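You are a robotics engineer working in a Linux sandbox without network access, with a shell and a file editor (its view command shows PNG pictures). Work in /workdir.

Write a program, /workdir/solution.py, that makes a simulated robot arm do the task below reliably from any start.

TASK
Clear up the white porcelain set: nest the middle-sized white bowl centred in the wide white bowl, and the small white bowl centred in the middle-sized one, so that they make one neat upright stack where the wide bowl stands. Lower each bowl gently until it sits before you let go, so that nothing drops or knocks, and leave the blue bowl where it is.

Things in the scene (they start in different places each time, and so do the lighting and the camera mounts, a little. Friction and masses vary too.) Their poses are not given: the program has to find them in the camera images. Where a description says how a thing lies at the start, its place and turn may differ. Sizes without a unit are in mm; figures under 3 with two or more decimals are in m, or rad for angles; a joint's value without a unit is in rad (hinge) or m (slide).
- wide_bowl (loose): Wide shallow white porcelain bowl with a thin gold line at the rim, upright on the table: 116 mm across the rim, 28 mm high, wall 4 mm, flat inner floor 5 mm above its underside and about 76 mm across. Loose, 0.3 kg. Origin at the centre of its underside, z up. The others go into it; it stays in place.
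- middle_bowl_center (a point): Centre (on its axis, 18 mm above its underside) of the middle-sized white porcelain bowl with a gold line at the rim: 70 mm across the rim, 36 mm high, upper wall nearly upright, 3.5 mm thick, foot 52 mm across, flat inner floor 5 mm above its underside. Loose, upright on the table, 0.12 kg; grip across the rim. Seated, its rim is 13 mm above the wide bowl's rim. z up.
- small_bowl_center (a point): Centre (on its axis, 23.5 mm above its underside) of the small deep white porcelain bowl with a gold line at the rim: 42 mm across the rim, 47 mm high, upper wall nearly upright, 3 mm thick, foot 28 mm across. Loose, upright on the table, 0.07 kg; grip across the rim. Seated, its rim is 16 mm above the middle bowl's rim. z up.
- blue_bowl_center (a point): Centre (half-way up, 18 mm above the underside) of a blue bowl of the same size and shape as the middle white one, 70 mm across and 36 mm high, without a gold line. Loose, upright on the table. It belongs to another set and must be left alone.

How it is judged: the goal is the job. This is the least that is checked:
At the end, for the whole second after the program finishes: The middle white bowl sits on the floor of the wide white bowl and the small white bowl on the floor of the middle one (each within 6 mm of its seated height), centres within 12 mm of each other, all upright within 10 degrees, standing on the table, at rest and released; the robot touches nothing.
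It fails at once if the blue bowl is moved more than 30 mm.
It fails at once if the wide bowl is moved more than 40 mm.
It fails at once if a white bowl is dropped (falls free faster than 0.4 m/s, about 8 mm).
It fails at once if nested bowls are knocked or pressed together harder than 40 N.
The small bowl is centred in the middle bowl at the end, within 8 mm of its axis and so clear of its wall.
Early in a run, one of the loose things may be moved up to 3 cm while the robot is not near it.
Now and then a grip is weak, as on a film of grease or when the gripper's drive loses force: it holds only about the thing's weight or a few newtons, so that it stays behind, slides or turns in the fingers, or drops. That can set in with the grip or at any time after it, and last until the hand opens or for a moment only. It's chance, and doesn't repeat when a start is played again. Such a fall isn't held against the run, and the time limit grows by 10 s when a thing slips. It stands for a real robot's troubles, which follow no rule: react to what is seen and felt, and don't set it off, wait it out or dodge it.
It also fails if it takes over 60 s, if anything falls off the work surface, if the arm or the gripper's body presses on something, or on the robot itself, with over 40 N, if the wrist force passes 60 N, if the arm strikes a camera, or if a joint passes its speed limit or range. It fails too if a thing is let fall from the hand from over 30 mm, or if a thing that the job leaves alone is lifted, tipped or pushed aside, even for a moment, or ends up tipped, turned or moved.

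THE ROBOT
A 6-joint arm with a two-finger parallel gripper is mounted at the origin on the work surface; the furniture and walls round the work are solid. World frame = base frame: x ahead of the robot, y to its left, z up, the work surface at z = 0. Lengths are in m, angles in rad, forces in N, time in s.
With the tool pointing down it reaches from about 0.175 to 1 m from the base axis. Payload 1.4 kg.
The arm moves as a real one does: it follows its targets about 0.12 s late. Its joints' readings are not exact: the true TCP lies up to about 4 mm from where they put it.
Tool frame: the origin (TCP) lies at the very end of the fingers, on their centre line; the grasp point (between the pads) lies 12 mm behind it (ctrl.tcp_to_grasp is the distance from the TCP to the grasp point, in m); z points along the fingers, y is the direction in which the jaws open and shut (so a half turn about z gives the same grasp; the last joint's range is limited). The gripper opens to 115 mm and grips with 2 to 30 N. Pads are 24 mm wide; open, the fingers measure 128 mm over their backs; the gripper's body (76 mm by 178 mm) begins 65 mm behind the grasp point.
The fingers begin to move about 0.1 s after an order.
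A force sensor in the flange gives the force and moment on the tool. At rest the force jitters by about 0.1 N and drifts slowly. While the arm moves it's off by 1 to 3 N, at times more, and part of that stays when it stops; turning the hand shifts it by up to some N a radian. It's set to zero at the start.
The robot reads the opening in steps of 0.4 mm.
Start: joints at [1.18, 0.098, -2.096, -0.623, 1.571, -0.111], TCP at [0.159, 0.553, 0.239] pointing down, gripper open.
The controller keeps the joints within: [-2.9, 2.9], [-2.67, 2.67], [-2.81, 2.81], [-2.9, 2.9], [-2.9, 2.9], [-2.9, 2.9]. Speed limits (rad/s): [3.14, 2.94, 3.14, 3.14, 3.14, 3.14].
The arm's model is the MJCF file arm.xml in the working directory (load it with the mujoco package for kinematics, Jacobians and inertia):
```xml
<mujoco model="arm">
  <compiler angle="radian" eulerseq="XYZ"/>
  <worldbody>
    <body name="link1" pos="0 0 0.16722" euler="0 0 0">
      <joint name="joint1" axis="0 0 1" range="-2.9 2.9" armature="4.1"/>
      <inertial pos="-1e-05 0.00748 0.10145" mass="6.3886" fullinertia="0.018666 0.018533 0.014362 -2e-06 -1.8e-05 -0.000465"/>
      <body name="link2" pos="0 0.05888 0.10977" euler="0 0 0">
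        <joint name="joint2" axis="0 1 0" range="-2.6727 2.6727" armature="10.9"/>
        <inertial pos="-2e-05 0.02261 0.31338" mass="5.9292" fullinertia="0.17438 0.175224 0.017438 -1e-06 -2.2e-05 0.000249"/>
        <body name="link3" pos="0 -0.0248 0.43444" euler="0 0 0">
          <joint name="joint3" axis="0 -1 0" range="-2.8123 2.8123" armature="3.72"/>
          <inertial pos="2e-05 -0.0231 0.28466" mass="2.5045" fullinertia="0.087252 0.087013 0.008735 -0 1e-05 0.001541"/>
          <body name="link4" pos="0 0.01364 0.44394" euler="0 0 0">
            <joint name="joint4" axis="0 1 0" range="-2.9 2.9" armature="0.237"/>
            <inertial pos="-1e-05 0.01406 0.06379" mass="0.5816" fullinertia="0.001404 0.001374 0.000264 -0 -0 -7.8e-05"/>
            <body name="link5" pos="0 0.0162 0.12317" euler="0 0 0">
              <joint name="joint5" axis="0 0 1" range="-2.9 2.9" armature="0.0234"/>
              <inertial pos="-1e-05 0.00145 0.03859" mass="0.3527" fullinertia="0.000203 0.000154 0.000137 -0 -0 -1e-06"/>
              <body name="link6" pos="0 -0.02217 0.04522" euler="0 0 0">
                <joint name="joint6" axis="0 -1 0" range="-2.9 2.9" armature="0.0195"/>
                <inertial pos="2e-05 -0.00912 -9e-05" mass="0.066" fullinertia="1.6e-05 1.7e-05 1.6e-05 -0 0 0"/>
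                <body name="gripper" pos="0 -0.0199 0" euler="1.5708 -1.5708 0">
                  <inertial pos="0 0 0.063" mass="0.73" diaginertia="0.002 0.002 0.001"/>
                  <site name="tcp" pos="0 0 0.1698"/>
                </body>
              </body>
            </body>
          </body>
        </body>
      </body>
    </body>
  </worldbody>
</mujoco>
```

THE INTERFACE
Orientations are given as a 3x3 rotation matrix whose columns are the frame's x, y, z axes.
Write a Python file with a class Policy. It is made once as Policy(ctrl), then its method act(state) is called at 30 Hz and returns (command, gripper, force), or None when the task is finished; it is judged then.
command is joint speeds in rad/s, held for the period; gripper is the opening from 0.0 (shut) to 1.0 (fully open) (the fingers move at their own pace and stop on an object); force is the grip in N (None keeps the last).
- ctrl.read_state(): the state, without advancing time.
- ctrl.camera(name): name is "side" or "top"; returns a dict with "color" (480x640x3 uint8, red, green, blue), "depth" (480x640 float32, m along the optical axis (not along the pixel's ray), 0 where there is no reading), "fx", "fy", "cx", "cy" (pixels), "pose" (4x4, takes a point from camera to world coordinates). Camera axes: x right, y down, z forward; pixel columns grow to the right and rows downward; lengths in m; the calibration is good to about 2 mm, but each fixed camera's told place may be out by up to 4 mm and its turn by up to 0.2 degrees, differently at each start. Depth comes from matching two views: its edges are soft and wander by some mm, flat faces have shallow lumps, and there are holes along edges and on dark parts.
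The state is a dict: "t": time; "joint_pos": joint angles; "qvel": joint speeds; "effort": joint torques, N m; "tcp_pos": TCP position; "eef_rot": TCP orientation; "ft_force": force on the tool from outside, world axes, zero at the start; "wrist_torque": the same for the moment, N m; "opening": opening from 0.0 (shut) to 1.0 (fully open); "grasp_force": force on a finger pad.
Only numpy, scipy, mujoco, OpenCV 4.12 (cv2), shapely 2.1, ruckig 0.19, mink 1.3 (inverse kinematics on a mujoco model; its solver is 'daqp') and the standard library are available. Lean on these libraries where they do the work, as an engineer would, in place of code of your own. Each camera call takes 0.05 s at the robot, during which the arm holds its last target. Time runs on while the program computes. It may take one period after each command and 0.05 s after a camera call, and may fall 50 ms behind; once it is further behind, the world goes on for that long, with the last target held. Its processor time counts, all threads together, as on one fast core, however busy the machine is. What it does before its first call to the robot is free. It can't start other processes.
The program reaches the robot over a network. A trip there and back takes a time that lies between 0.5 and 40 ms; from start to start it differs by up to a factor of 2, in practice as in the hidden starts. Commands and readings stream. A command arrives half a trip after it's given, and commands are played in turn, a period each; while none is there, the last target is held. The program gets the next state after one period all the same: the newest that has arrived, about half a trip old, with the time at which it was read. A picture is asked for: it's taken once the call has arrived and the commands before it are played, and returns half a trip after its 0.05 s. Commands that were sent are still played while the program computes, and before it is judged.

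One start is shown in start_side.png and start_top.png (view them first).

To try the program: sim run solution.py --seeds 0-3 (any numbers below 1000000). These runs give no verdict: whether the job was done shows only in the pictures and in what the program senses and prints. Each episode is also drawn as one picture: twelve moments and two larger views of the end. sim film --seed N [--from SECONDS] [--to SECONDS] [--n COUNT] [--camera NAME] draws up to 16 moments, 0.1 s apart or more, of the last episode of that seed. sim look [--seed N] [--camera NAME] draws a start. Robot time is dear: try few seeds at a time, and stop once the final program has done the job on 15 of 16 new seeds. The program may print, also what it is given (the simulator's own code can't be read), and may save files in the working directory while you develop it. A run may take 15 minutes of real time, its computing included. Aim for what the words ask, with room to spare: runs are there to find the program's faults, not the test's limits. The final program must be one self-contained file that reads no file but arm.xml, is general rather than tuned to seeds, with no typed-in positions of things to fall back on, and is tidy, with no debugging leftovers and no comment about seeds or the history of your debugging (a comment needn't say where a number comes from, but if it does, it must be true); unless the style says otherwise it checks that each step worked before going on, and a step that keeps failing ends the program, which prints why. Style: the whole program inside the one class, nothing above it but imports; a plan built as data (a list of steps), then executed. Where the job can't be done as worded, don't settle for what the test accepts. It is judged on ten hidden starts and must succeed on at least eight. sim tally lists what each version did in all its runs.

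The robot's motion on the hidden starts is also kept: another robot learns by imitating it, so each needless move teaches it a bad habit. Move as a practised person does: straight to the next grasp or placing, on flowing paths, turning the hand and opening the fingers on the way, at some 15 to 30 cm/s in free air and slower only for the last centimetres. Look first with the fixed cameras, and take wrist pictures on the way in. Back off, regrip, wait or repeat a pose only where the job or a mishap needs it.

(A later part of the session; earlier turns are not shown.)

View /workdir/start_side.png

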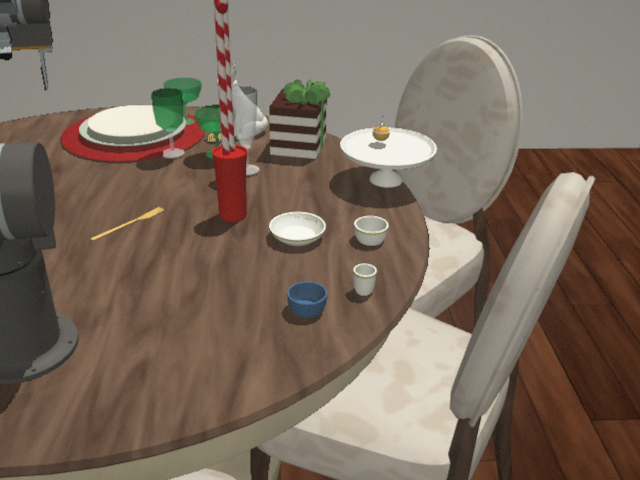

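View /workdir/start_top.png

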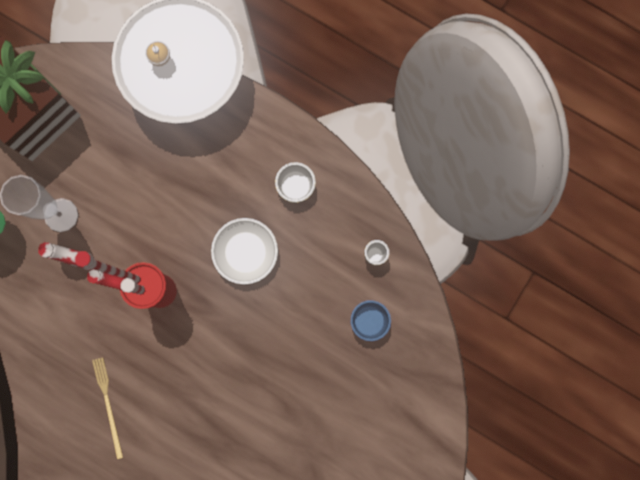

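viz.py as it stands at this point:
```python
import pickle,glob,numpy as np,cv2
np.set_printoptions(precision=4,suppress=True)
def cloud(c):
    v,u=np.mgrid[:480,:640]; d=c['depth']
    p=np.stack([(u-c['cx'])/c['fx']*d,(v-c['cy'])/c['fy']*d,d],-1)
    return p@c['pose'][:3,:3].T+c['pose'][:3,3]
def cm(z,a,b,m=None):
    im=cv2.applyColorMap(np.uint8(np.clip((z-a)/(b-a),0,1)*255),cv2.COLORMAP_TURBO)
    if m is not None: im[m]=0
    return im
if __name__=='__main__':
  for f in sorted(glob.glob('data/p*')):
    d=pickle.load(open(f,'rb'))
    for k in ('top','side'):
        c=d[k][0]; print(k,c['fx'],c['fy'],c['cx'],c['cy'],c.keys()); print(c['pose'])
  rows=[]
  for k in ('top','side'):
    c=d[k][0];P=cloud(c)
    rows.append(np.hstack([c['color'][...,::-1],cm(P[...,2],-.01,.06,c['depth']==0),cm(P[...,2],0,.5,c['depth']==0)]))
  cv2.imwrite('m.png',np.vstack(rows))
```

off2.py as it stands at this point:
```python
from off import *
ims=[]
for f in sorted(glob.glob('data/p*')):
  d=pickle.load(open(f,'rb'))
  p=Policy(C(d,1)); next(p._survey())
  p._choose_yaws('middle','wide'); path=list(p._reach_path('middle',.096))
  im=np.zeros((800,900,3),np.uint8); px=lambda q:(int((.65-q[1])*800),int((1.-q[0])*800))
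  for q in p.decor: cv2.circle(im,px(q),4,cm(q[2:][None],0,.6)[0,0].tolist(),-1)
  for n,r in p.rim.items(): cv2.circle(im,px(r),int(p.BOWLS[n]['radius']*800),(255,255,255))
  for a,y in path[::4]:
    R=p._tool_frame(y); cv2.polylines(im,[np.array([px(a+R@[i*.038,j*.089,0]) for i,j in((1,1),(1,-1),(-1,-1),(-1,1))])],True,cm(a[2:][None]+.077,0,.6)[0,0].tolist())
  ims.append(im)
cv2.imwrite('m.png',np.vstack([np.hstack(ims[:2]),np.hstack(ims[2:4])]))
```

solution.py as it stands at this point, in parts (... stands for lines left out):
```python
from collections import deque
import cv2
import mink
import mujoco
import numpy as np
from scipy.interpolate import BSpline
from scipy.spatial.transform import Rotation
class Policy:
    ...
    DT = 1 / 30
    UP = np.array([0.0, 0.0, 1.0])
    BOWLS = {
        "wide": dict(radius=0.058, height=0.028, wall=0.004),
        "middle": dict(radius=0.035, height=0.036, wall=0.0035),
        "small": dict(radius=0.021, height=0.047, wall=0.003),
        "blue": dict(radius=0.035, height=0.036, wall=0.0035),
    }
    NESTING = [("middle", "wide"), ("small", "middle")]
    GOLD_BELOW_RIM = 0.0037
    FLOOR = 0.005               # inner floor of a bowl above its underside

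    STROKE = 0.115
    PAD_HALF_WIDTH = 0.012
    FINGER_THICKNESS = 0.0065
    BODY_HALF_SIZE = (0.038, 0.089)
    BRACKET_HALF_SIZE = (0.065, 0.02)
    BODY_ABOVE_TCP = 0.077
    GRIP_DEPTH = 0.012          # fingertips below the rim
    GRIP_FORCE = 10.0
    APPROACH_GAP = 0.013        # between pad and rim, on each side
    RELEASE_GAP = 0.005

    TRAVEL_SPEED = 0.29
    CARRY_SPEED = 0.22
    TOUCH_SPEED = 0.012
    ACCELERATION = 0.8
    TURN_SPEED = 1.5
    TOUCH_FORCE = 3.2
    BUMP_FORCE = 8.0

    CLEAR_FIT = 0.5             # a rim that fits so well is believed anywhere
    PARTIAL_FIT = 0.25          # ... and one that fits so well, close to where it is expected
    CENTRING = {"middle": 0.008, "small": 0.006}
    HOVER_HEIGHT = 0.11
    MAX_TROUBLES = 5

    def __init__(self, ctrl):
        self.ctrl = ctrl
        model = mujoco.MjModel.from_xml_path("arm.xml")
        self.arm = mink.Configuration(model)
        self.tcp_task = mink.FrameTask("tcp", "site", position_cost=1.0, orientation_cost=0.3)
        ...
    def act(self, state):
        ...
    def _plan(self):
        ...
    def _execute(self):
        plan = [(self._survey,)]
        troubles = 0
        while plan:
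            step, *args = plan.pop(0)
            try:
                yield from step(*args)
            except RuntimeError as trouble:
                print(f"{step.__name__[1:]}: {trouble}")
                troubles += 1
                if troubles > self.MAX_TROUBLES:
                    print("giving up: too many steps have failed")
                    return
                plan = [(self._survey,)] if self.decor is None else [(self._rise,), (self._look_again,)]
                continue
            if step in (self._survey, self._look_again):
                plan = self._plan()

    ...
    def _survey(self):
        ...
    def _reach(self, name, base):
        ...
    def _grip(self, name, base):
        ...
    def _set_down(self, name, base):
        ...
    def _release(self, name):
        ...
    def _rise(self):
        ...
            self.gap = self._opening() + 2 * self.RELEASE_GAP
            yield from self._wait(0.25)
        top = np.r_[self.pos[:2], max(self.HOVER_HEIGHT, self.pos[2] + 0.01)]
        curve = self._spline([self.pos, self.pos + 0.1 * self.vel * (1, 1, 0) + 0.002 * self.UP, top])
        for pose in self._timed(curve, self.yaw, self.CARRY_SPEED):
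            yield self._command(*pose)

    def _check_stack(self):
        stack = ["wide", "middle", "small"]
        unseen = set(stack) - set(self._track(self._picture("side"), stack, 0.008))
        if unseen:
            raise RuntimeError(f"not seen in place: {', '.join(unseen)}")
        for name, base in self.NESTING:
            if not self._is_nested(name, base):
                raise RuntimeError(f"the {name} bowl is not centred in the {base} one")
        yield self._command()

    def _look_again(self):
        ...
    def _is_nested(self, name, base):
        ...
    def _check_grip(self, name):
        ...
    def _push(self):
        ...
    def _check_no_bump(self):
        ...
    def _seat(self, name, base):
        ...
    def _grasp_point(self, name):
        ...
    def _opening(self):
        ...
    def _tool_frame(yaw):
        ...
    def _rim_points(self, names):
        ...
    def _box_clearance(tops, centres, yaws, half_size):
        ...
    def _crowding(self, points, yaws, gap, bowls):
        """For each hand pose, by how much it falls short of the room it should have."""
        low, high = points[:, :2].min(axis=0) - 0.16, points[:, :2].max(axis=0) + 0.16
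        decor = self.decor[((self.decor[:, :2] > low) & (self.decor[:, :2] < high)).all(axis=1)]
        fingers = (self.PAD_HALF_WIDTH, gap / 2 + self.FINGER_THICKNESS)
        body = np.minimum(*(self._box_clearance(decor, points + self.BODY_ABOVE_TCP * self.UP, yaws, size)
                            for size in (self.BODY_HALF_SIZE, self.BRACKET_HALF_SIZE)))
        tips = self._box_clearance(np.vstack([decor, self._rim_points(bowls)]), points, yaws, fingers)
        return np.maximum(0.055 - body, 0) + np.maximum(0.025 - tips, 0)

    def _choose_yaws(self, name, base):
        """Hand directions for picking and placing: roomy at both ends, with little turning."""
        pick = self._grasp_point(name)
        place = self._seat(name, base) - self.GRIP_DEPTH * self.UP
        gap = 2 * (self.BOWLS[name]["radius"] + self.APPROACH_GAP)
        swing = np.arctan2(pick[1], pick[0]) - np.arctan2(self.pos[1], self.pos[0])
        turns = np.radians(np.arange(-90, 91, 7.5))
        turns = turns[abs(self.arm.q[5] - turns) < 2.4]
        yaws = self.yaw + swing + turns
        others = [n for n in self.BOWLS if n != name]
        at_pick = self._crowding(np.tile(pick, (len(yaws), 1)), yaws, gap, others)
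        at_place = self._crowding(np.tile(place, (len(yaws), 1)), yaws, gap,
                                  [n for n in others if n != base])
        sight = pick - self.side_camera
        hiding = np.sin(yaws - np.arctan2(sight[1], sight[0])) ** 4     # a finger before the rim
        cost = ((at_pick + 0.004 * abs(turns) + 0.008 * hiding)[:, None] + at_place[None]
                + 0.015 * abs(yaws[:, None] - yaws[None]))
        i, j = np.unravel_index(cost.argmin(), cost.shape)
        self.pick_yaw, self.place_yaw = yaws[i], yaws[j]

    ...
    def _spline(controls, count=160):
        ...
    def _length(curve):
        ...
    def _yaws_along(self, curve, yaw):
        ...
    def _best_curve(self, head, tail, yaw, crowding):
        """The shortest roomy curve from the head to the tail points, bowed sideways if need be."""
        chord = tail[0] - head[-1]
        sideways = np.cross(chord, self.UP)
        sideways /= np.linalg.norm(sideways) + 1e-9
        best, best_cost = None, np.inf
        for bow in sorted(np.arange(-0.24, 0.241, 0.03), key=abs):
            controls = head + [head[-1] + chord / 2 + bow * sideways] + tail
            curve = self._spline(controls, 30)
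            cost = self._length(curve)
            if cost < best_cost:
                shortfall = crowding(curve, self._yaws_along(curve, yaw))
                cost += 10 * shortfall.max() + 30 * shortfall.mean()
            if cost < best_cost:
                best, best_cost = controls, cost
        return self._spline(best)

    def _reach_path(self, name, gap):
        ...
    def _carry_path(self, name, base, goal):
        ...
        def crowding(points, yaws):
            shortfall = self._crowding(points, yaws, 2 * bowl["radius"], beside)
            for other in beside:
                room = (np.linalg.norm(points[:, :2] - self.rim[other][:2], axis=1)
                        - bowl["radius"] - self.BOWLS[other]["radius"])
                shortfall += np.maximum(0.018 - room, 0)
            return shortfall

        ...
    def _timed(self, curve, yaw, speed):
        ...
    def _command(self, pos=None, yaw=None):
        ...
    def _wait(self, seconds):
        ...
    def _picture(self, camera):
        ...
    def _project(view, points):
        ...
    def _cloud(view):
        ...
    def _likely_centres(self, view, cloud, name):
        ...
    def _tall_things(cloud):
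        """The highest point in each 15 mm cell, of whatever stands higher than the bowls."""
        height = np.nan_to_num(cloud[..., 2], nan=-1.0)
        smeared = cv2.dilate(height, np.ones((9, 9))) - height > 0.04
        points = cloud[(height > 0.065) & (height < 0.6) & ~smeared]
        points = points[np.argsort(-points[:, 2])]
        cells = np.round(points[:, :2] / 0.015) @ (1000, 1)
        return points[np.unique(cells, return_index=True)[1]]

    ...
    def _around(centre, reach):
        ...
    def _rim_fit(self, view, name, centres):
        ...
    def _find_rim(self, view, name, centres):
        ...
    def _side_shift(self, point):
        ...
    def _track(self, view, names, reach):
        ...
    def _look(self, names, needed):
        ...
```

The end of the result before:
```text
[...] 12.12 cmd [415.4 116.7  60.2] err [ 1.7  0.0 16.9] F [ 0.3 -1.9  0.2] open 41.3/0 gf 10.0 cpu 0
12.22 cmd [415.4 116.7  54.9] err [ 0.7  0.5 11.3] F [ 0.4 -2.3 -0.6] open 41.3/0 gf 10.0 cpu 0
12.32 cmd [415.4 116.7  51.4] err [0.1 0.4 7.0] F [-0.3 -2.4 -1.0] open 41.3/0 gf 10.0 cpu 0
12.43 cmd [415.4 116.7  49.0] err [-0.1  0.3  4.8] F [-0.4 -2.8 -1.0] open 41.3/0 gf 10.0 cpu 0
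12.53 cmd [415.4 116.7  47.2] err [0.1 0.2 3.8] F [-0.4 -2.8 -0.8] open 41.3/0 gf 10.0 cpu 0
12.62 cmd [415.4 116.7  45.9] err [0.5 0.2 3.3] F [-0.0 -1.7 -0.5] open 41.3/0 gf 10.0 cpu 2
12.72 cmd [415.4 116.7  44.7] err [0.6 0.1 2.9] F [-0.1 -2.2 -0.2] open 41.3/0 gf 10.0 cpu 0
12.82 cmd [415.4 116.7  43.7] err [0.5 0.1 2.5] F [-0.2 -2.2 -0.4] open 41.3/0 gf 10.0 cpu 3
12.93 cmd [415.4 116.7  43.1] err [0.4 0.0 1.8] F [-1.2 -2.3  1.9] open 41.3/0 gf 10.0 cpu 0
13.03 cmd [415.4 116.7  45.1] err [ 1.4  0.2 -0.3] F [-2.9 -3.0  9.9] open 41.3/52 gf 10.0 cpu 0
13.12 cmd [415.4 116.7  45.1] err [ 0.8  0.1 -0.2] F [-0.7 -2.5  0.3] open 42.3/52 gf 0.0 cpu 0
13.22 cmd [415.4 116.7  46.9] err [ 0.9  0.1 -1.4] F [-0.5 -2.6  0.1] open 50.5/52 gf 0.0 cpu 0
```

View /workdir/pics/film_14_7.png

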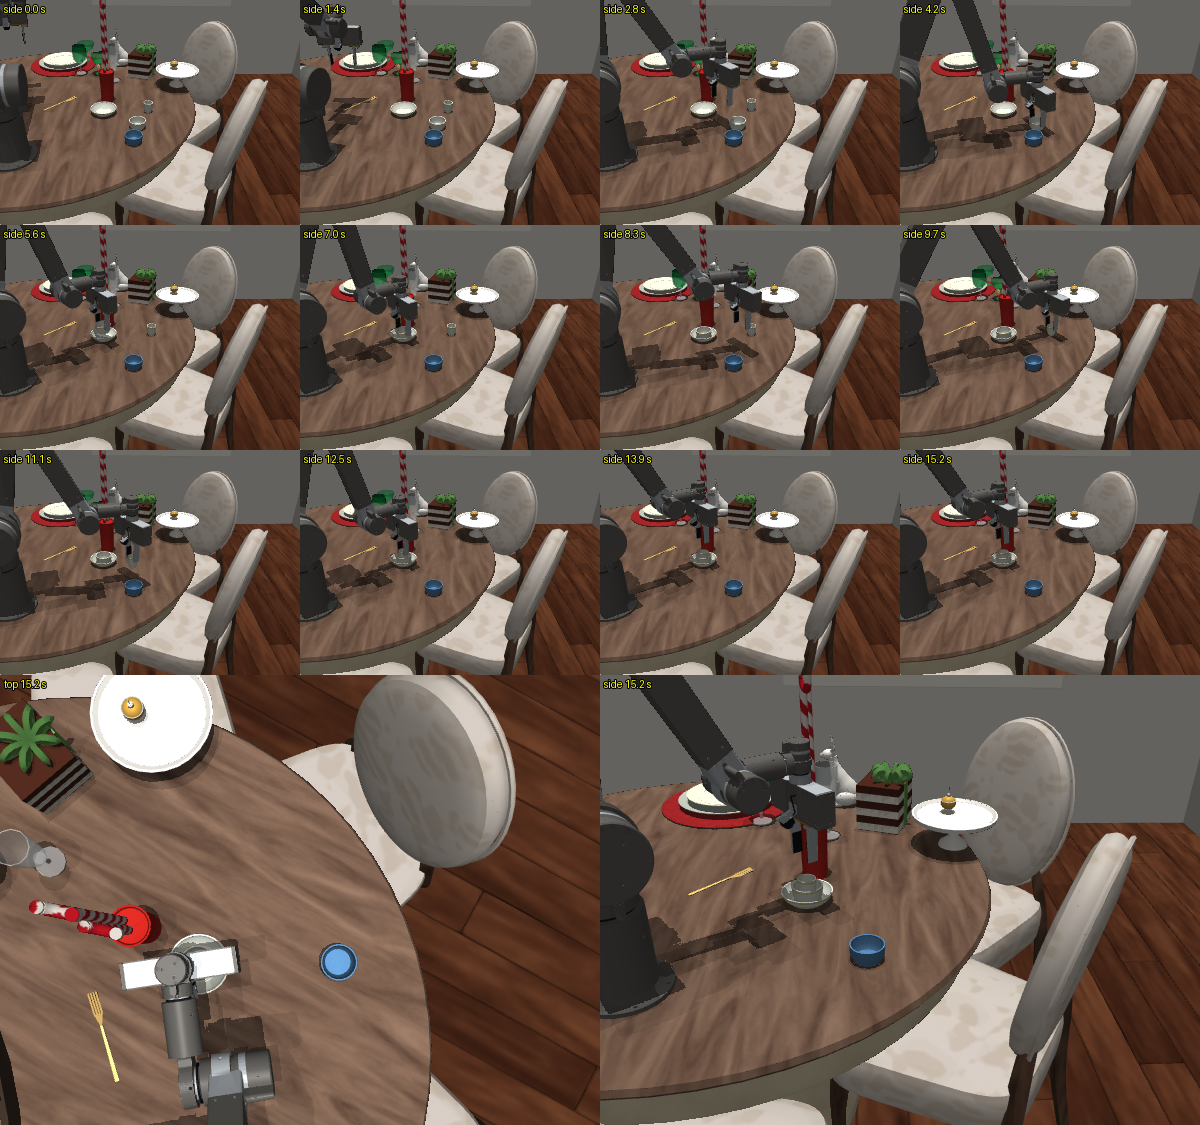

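```bash
cd /workdir; python - <<'E'
s=open('solution.py').read()
a=s.index('        height = np.nan_to_num');b=s.index('        points = points[np.argsort')
s=s[:a]+'''        height = np.nan_to_num(cloud[..., 2], nan=-1.0)
        overhead = cv2.dilate(height, np.ones((15, 15))) > 0.75      # the lamp and its blurred edge
        points = cloud[(height > 0.065) & ~overhead]
'''+s[b:]
s=s.replace('''        return np.maximum(0.055 - body, 0) + np.maximum(0.025 - tips, 0)''','''        return np.maximum(1 - body / 0.05, 0) ** 2 + np.maximum(1 - tips / 0.025, 0) ** 2''')
s=s.replace('''"""For each hand pose, by how much it falls short of the room it should have."""''','''"""For each hand pose, 0 if it has ample room, rising to 1 or more if it touches."""''')
s=s.replace("np.arange(-90, 91, 7.5)","np.arange(-135, 136, 7.5)")
s=s.replace('''(at_pick + 0.004 * abs(turns) + 0.008 * hiding)''','''(at_pick + 0.04 * abs(turns) + 0.08 * hiding)''').replace("0.015 * abs(yaws[:, None]","0.12 * abs(yaws[:, None]")
s=s.replace('''                shortfall = crowding(curve, self._yaws_along(curve, yaw))
                cost += 10 * shortfall.max() + 30 * shortfall.mean()''','''                cost += 0.6 * crowding(curve, self._yaws_along(curve, yaw)).max()''')
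s=s.replace("shortfall += np.maximum(0.018 - room, 0)","shortfall += 0.3 * np.clip(1 - room / 0.02, 0, 1.5) ** 2")
open('solution.py','w').write(s)
E
cat > off2.py <<'E'
from viz import *
from solution import Policy
class C:
    def __init__(s,st,v): s.st=st;s.v=list(v)
    def read_state(s): return s.st
    def camera(s,k): return s.v.pop(0)
ims=[]
for f in sorted(glob.glob('logs/*'))[:12]:
  d=pickle.load(open(f,'rb'))
  p=Policy(C(d['log'][0][0],[x[1] for x in d['pics']])); next(p._survey())
  im=np.zeros((520,490,3),np.uint8); px=lambda q:(int((.42-q[1])*700),int((.9-q[0])*700))
  for q in p.decor: cv2.circle(im,px(q),3,cm(q[2:][None],0,.6)[0,0].tolist(),-1)
  for n,r in p.rim.items(): cv2.circle(im,px(r),int(p.BOWLS[n]['radius']*700),(255,255,255) if n!='blue' else (255,99,0))
  out=[]
  for (n,b),cols in zip(p.NESTING,(((90,90,90),(0,200,0)),((90,90,160),(0,200,255)))):
    p._choose_yaws(n,b)
    for k,col in enumerate(cols):
      path=list(p._reach_path(n,.096) if k==0 else p._carry_path(n,b,p._seat(n,b)-[0,0,.012]))
      for a in path: p._command(*a)
      pts=np.array([a[0] for a in path]);y=np.array([a[1] for a in path])
      out.append(f"{p._box_clearance(p.decor,pts+[0,0,.077],y,p.BODY_HALF_SIZE).min()*1000:.0f}mm/{len(path)/30:.1f}s/q6 {p.arm.q[5]:.1f}")
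      cv2.polylines(im,[np.array([px(a) for a in pts])],False,col)
      a=pts[-1];R=p._tool_frame(y[-1]); cv2.polylines(im,[np.array([px(a+R@[i*.038,j*.089,0]) for i,j in((1,1),(1,-1),(-1,-1),(-1,1))])],True,col)
    p.rim[n]=p._seat(n,b)
  print(f,out); cv2.putText(im,f[5:9],(5,20),0,.6,(255,255,255));ims.append(im)
while len(ims)%4: ims.append(im*0)
cv2.imwrite('m.png',np.vstack([np.hstack(ims[i:i+4]) for i in range(0,len(ims),4)]))
E
python off2.py
```

View /workdir/m.png

```text
logs/1104.pkl ['18mm/3.7s/q6 -0.5', '83mm/2.3s/q6 -0.5', '83mm/1.8s/q6 -0.7', '83mm/2.5s/q6 -0.5']
logs/3073.pkl ['47mm/3.5s/q6 1.4', '26mm/2.6s/q6 1.9', '26mm/2.1s/q6 1.5', '26mm/3.2s/q6 1.9']
logs/3075.pkl ['64mm/3.5s/q6 -0.6', '95mm/2.3s/q6 -0.4', '95mm/1.7s/q6 -0.9', '105mm/2.3s/q6 -0.7']
logs/4853.pkl ['66mm/3.5s/q6 -0.9', '67mm/2.6s/q6 -0.5', '67mm/1.7s/q6 -0.7', '65mm/2.3s/q6 -0.4']
logs/4896.pkl ['50mm/3.3s/q6 -0.4', '19mm/2.5s/q6 -0.0', '0mm/1.8s/q6 -0.2', '19mm/2.9s/q6 -0.0']
logs/4979.pkl ['57mm/3.4s/q6 -0.8', '161mm/2.3s/q6 -0.7', '46mm/1.7s/q6 -1.2', '46mm/2.4s/q6 -1.4']
logs/7309.pkl ['56mm/3.7s/q6 -0.8', '72mm/2.8s/q6 -0.3', '50mm/1.8s/q6 -0.8', '49mm/2.6s/q6 -0.6']
logs/7560.pkl ['45mm/3.8s/q6 -0.6', '100mm/2.4s/q6 -0.3', '74mm/2.0s/q6 -0.6', '75mm/2.8s/q6 -0.4']
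logs/7592.pkl ['36mm/3.3s/q6 -1.2', '34mm/2.6s/q6 -0.9', '45mm/2.0s/q6 -0.9', '71mm/2.9s/q6 -0.5']
logs/8644.pkl ['63mm/3.5s/q6 -0.8', '111mm/2.3s/q6 -0.5', '20mm/1.7s/q6 -0.9', '25mm/2.4s/q6 -1.1']
```

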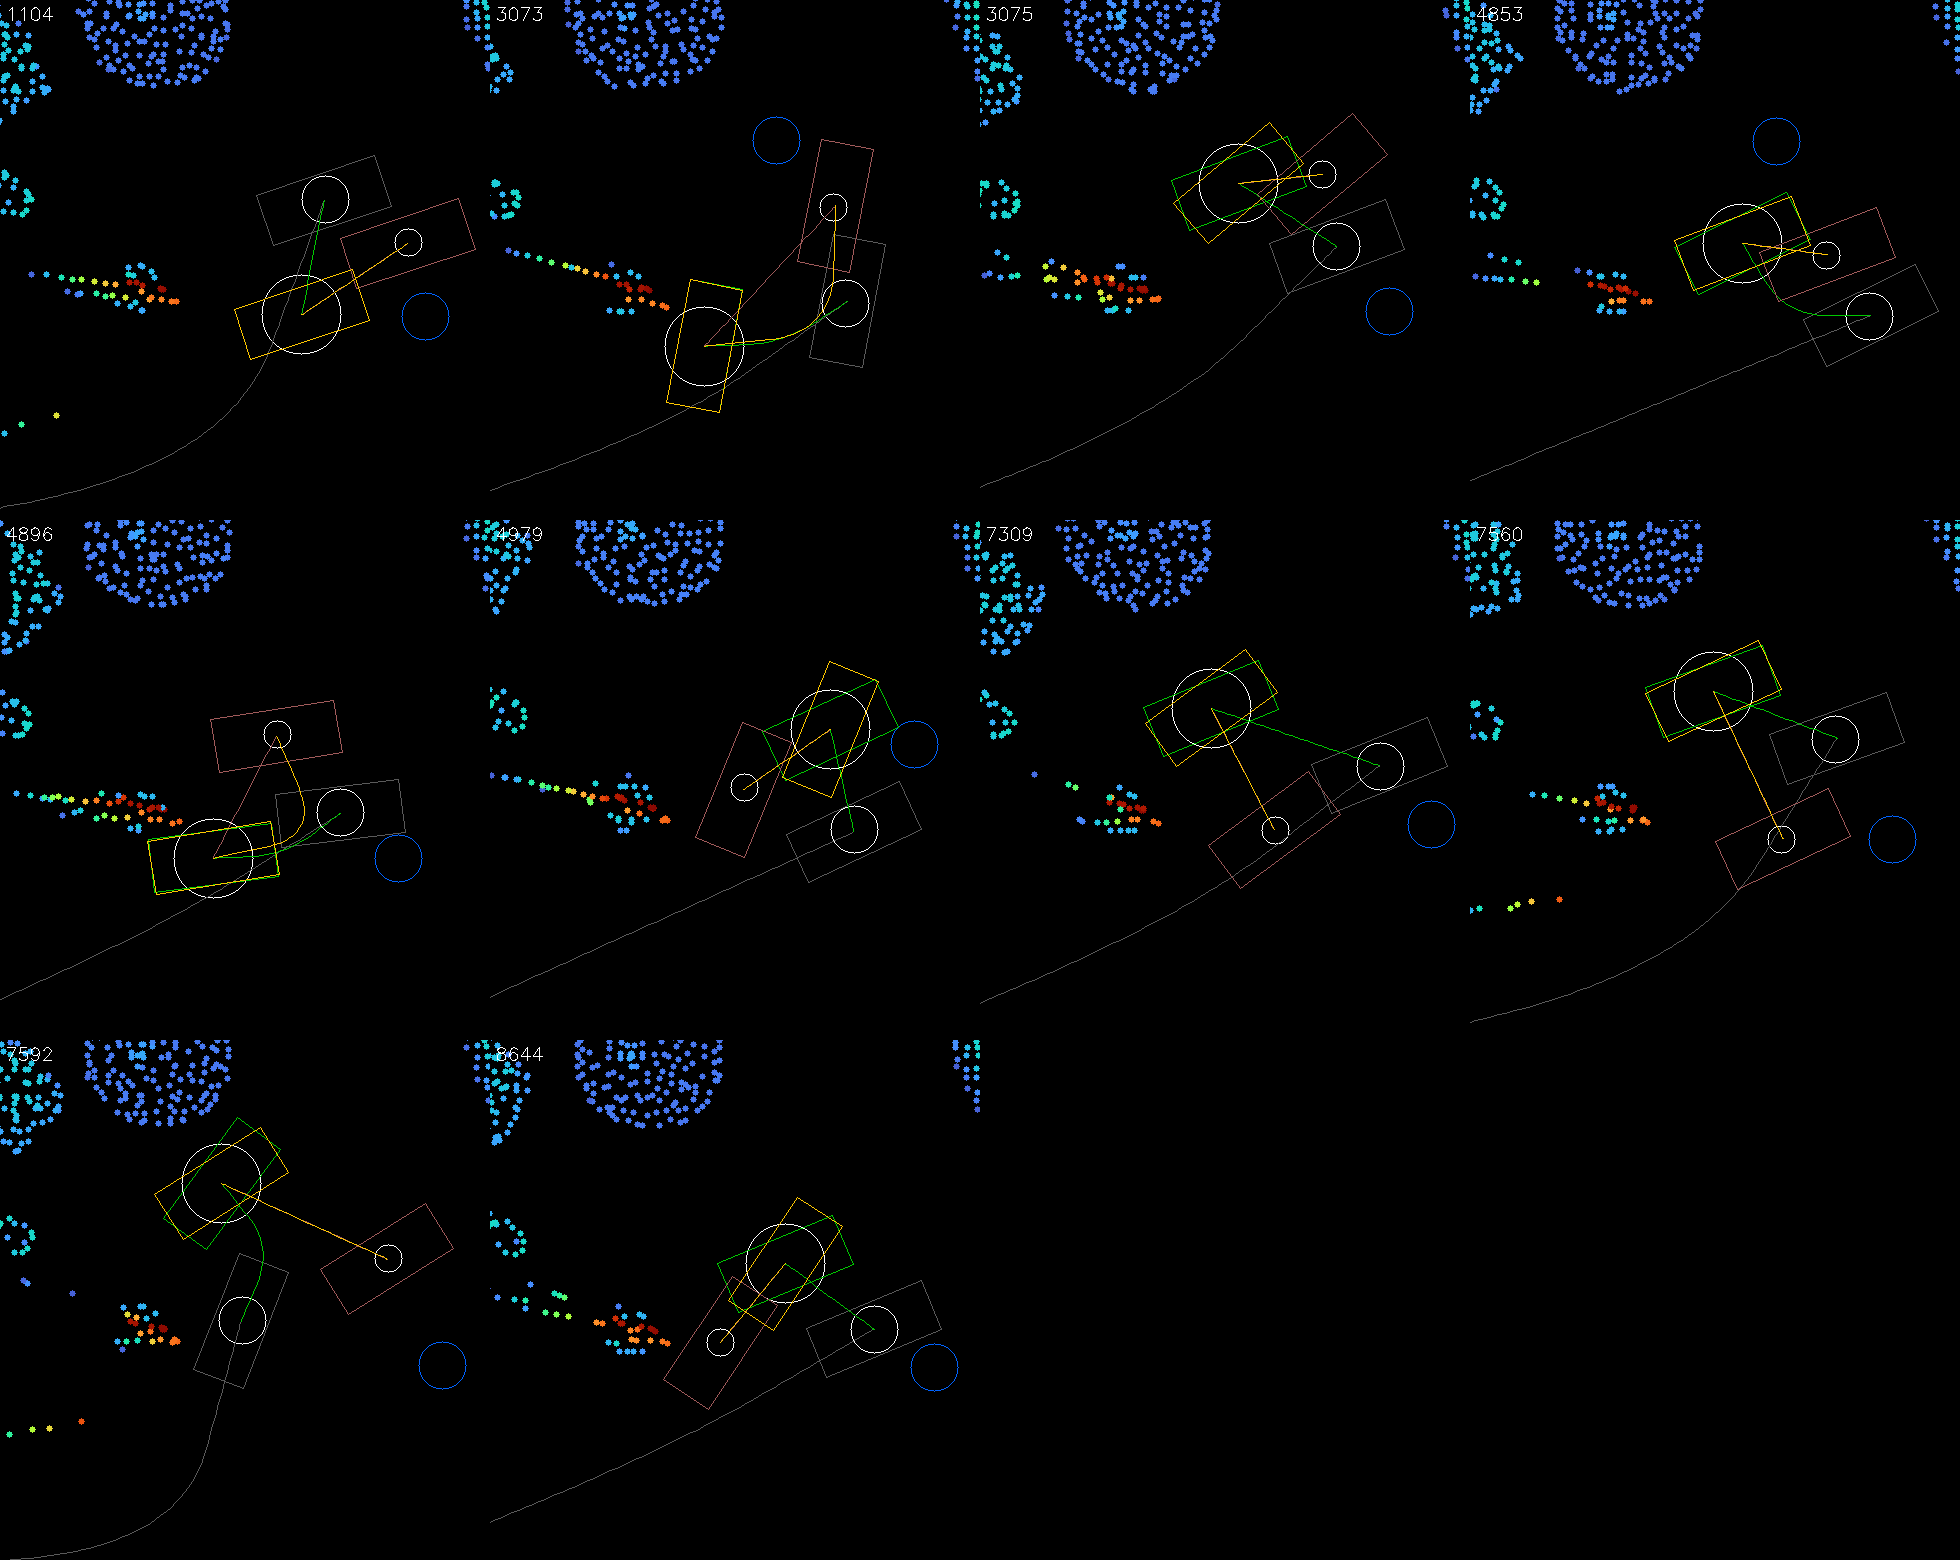

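```bash
cd /workdir; python - <<'E'
s=open('solution.py').read()
a=s.index('        height = np.nan_to_num');b=s.index('        points = points[np.argsort')
s=s[:a]+'''        height = np.nan_to_num(cloud[..., 2], nan=-1.0)
        _, patch, stats, _ = cv2.connectedComponentsWithStats(np.uint8(height > 0.065))
        speck = stats[patch, cv2.CC_STAT_AREA] < 30
        overhead = np.isin(patch, patch[height > 0.75])     # the lamp, which the arm passes under
        points = cloud[(patch > 0) & ~speck & ~overhead]
'''+s[b:]
s=s.replace('''                cost += 0.6 * crowding(curve, self._yaws_along(curve, yaw)).max()''','''                cost *= 1 + 12 * (crowding(curve, self._yaws_along(curve, yaw)) ** 2).mean()''')
s=s.replace("shortfall += 0.3 * np.clip(1 - room / 0.02, 0, 1.5) ** 2","shortfall += 0.5 * np.clip(1 - room / 0.025, 0, 1.5)")
s=s.replace('''        return np.maximum(1 - body / 0.05, 0) ** 2 + np.maximum(1 - tips / 0.025, 0) ** 2''','''        elbow = np.linalg.norm(points[:, :2], axis=1) - self.INNER_RADIUS
        return sum(np.maximum(1 - room / ample, 0) ** 2
                   for room, ample in ((body, 0.055), (tips, 0.025), (elbow, 0.06)))''')
s=s.replace('''    GRIP_DEPTH =''','''    INNER_RADIUS = 0.27         # nearer the base than this, the elbow is folded to its limit
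    GRIP_DEPTH =''')
open('solution.py','w').write(s)
E
sed -i 's|/q6 {p.arm.q\[5\]:.1f}|/r {np.hypot(pts[:,0],pts[:,1]).min():.2f}|' off2.py; python off2.py
```

View /workdir/m.png

```text
logs/1104.pkl ['39mm/3.6s/r 0.34', '83mm/2.3s/r 0.45', '83mm/1.8s/r 0.45', '83mm/2.5s/r 0.45']
logs/3073.pkl ['47mm/3.5s/r 0.34', '26mm/2.6s/r 0.41', '26mm/2.1s/r 0.42', '26mm/3.0s/r 0.42']
logs/3075.pkl ['50mm/3.5s/r 0.38', '95mm/2.3s/r 0.55', '95mm/1.7s/r 0.64', '105mm/2.3s/r 0.64']
logs/4853.pkl ['66mm/3.5s/r 0.36', '67mm/2.6s/r 0.46', '67mm/1.7s/r 0.54', '65mm/2.3s/r 0.54']
logs/4896.pkl ['50mm/3.3s/r 0.38', '19mm/2.6s/r 0.40', '17mm/2.1s/r 0.43', '21mm/3.1s/r 0.43']
logs/4979.pkl ['57mm/3.4s/r 0.37', '161mm/2.3s/r 0.47', '56mm/1.7s/r 0.52', '56mm/2.4s/r 0.52']
logs/7309.pkl ['56mm/3.7s/r 0.37', '72mm/2.8s/r 0.57', '50mm/1.8s/r 0.46', '49mm/2.6s/r 0.46']
logs/7560.pkl ['50mm/3.6s/r 0.38', '100mm/2.4s/r 0.60', '74mm/2.0s/r 0.45', '75mm/2.8s/r 0.45']
logs/7592.pkl ['36mm/3.2s/r 0.31', '34mm/2.6s/r 0.50', '45mm/2.0s/r 0.60', '71mm/2.9s/r 0.60']
logs/8644.pkl ['63mm/3.5s/r 0.36', '111mm/2.3s/r 0.50', '25mm/1.7s/r 0.48', '25mm/2.4s/r 0.48']
```

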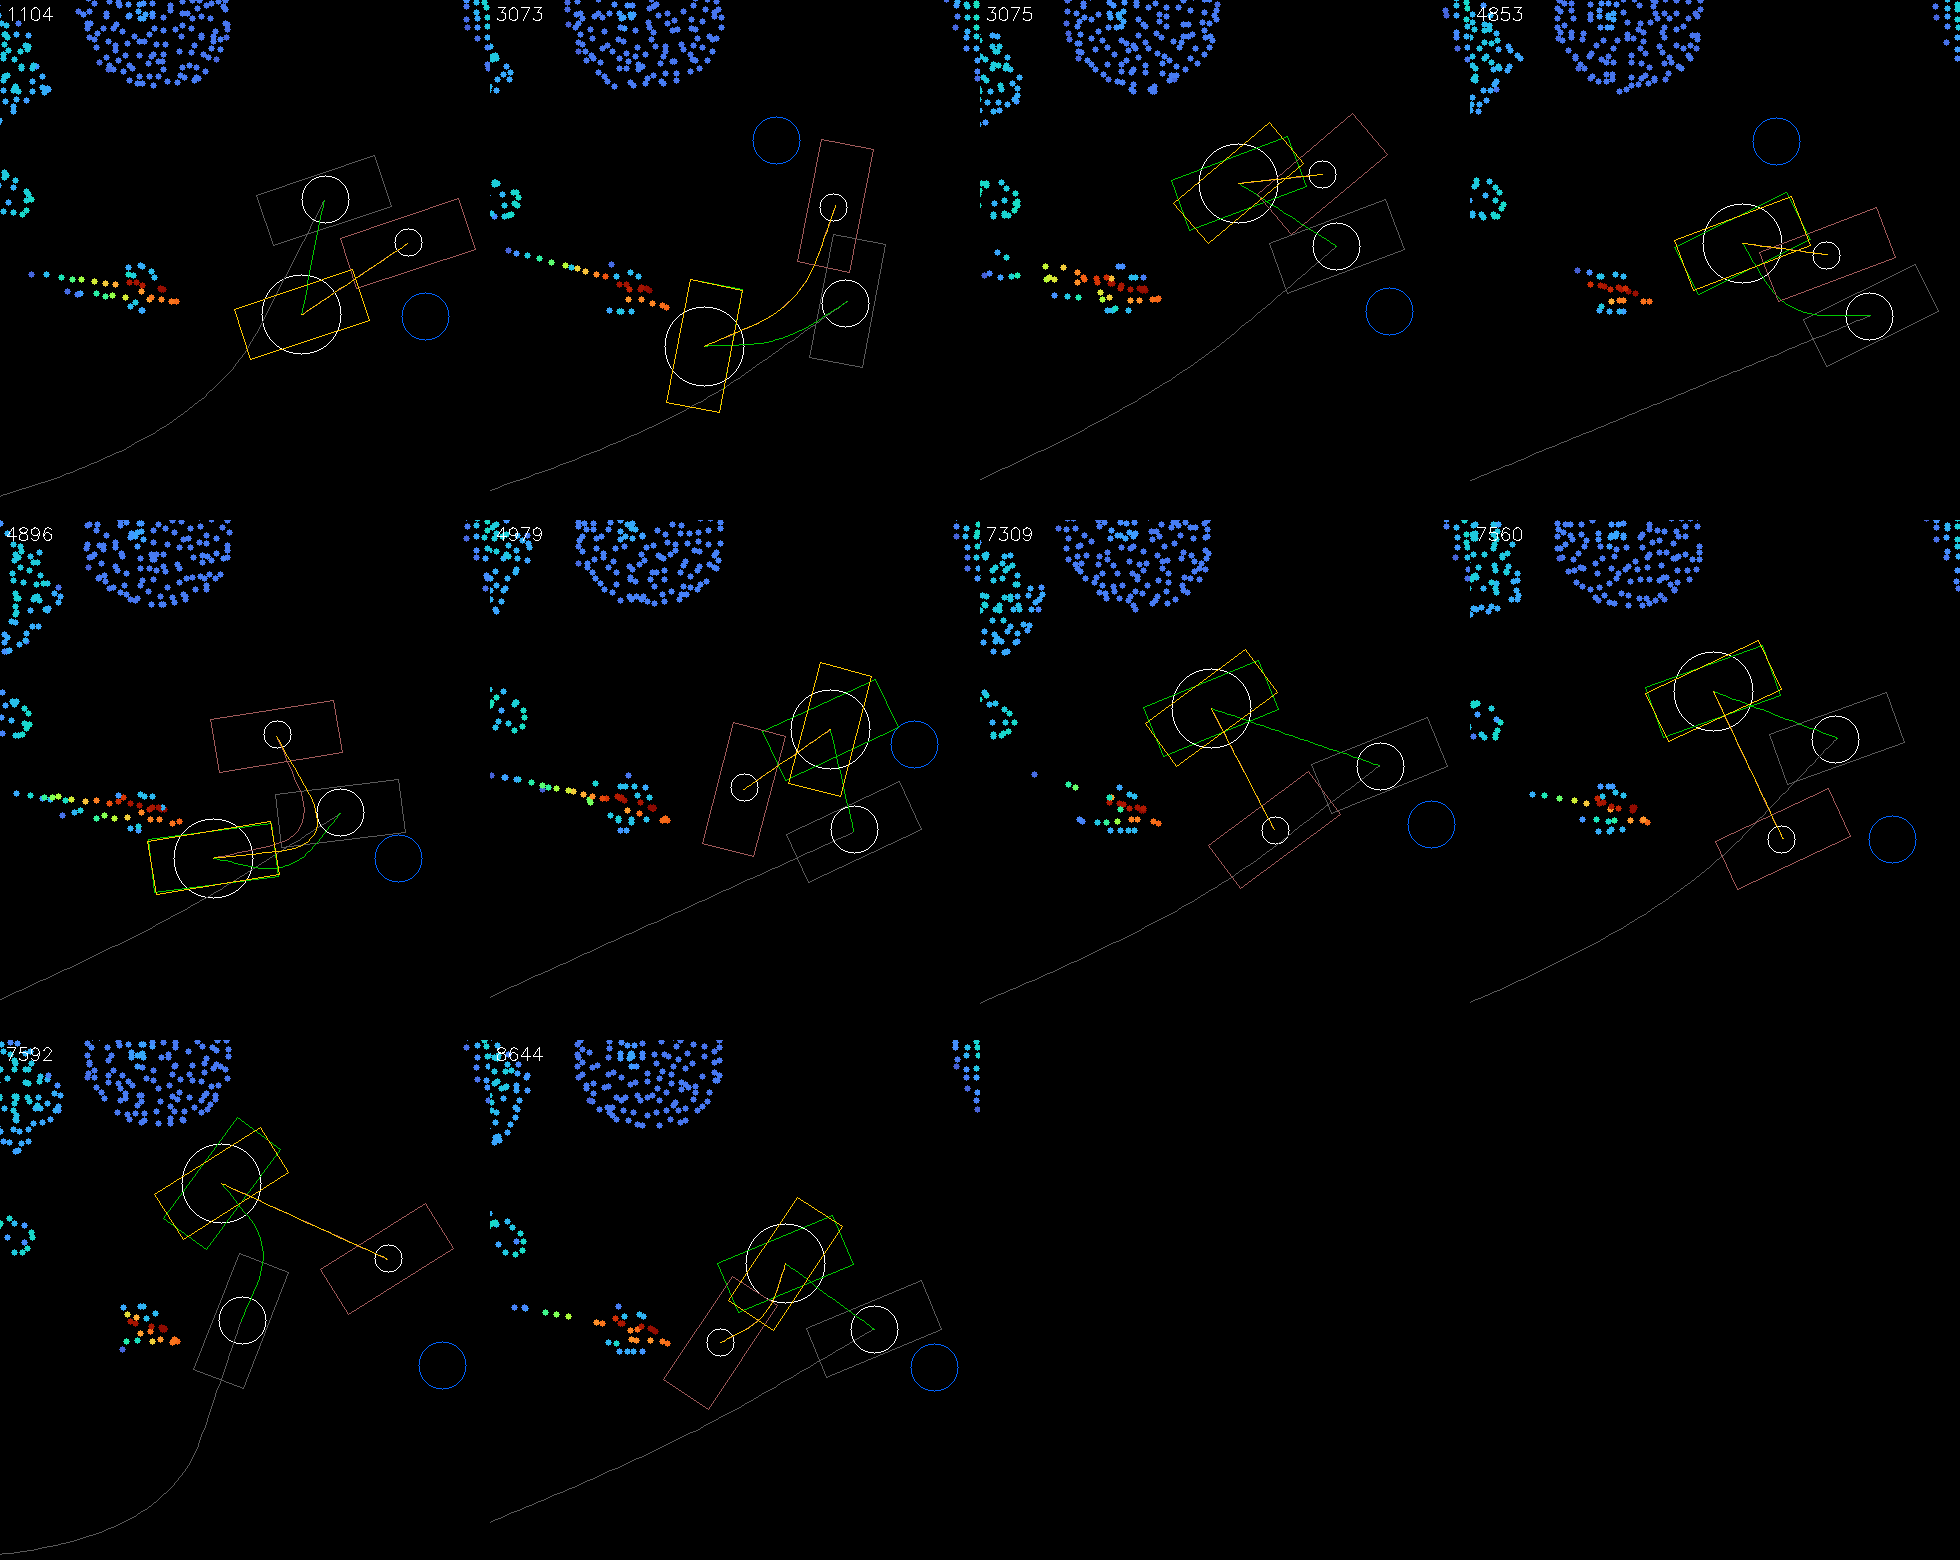

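```bash
cd /workdir; python - <<'E'
s=open('solution.py').read()
s=s.replace('''    def _check_stack(self):''','''    def _stand_back(self):
        """Take the hand out of both cameras' way."""
        bearing = min(np.arctan2(self.pos[1], self.pos[0]), 0.0)
        goal = np.r_[self.STAND_BACK_RADIUS * np.array([np.cos(bearing), np.sin(bearing)]), 0.15]
        curve = self._best_curve([self.pos], [goal], self.yaw,
                                 lambda p, y: self._crowding(p, y, self.gap, self.BOWLS))
        for pose in self._timed(curve, self.yaw, self.TRAVEL_SPEED):
            yield self._command(*pose)

    def _check_stack(self):''')
s=s.replace("    MAX_TROUBLES","    STAND_BACK_RADIUS = 0.33\n    MAX_TROUBLES")
open('solution.py','w').write(s)
E
cat > droptail.py <<'E'

_Dev=Policy
class Policy(_Dev):
    dropped=None
    def _command(s,*a):
        r=super()._command(*a)
        if s.held==DROP[0] and s.dropped is None and np.linalg.norm((s.pos-s.rim['wide'])[:2])<DROP[1]:
            s.dropped=s.state['t']; s.say('FORCED DROP',DROP)
        if s.dropped and s.state['t']<s.dropped+0.15:
            return r[0],(2*s.BOWLS[DROP[0]]['radius']+.004)/s.STROKE,r[2]
        return r
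    if ONLY_LOOK:
      def _look_again(s):
        yield from s._stand_back(); yield from s._wait(.3)
        s._picture('top');s._picture('side'); s._plan=lambda:[]
E
cat > drop.sh <<'E'
# bowl dist seed only_look
f=drop_$1_$3.py; (cat solution.py devtail.py | sed "s|logs/{key}|drops/$1_$2_$3_$4|"; echo "DROP=('$1',$2); ONLY_LOOK=$4"; cat droptail.py) > $f; sim run $f --seeds $3; rm $f
E
mkdir -p drops; i=20; for a in "middle 0.10" "middle 0.07" "middle 0.045" "small 0.12" "small 0.08" "small 0.055" "small 0.03" "small 0.015"; do sh drop.sh $a $i 1 | grep -E "seed|DROP|set_down:|peaks"; i=$((i+1)); done
cat > dv.py <<'E'
from viz import *
from solution import Policy as B
ims=[]
for f in sorted(glob.glob('drops/*_1.pkl')):
    d=pickle.load(open(f,'rb'));col=[]
    for t,v,rim,pos,yaw in d['pics'][-2:]:
        u=B._project(v,rim['wide']);im=cv2.getRectSubPix(v['color'][...,::-1].copy(),(160,140),(float(u[0]),float(u[1])))
        col.append(cv2.resize(im,None,fx=3,fy=3,interpolation=cv2.INTER_CUBIC))
    im=np.vstack(col);cv2.putText(im,f[6:],(5,20),0,.6,(0,255,255));ims.append(im)
while len(ims)%4: ims.append(im*0)
cv2.imwrite('m.png',np.vstack([np.hstack(ims[i:i+4]) for i in range(0,len(ims),4)]))
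E
python dv.py
```

View /workdir/m.png

```text
seed 20: ran (9.12 s)
  peaks (forces smoothed over 0.04 s; joint_speed as a share of its limit): {'wrist_N': 2.07, 'joint_speed': 0.33}
    4.96 FORCED DROP ('middle', 0.1)
    set_down: the middle bowl is not in the fingers
seed 20 drawn, picture: /workdir/pics/film_15_20.png
seed 21: ran (9.57 s)
  peaks (forces smoothed over 0.04 s; joint_speed as a share of its limit): {'wrist_N': 2.29, 'joint_speed': 0.31}
    4.85 FORCED DROP ('middle', 0.07)
    set_down: the middle bowl is not in the fingers
seed 21 drawn, picture: /workdir/pics/film_16_21.png
seed 22: ran (9.25 s)
  peaks (forces smoothed over 0.04 s; joint_speed as a share of its limit): {'wrist_N': 2.45, 'joint_speed': 0.33}
    5.10 FORCED DROP ('middle', 0.045)
    set_down: the middle bowl is not in the fingers
seed 22 drawn, picture: /workdir/pics/film_17_22.png
seed 23: ran (13.59 s, 0.05 s of it while the program computed)
  peaks (forces smoothed over 0.04 s; joint_speed as a share of its limit): {'wrist_N': 8.3, 'joint_speed': 0.35}
    9.88 FORCED DROP ('small', 0.12)
    set_down: the small bowl is not in the fingers
seed 23 drawn, picture: /workdir/pics/film_18_23.png
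seed 24: ran (15.76 s)
  peaks (forces smoothed over 0.04 s; joint_speed as a share of its limit): {'wrist_N': 5.1, 'joint_speed': 0.31}
    11.43 FORCED DROP ('small', 0.08)
    set_down: the small bowl is not in the fingers
seed 24 drawn, picture: /workdir/pics/film_19_24.png
seed 25: ran (15.37 s)
  peaks (forces smoothed over 0.04 s; joint_speed as a share of its limit): {'wrist_N': 4.88, 'joint_speed': 0.31}
    10.91 FORCED DROP ('small', 0.055)
    set_down: the small bowl is not in the fingers
seed 25 drawn, picture: /workdir/pics/film_20_25.png
seed 26: ran (13.82 s, 0.08 s of it while the program computed)
  peaks (forces smoothed over 0.04 s; joint_speed as a share of its limit): {'wrist_N': 8.61, 'joint_speed': 0.38}
    10.12 FORCED DROP ('small', 0.03)
    set_down: the small bowl is not in the fingers
seed 26 drawn, picture: /workdir/pics/film_21_26.png
seed 27: ran (14.3 s)
  peaks (forces smoothed over 0.04 s; joint_speed as a share of its limit): {'wrist_N': 13.55, 'joint_speed': 0.32}
    10.04 FORCED DROP ('small', 0.015)
    set_down: the small bowl is not in the fingers
seed 27 drawn, picture: /workdir/pics/film_22_27.png
```

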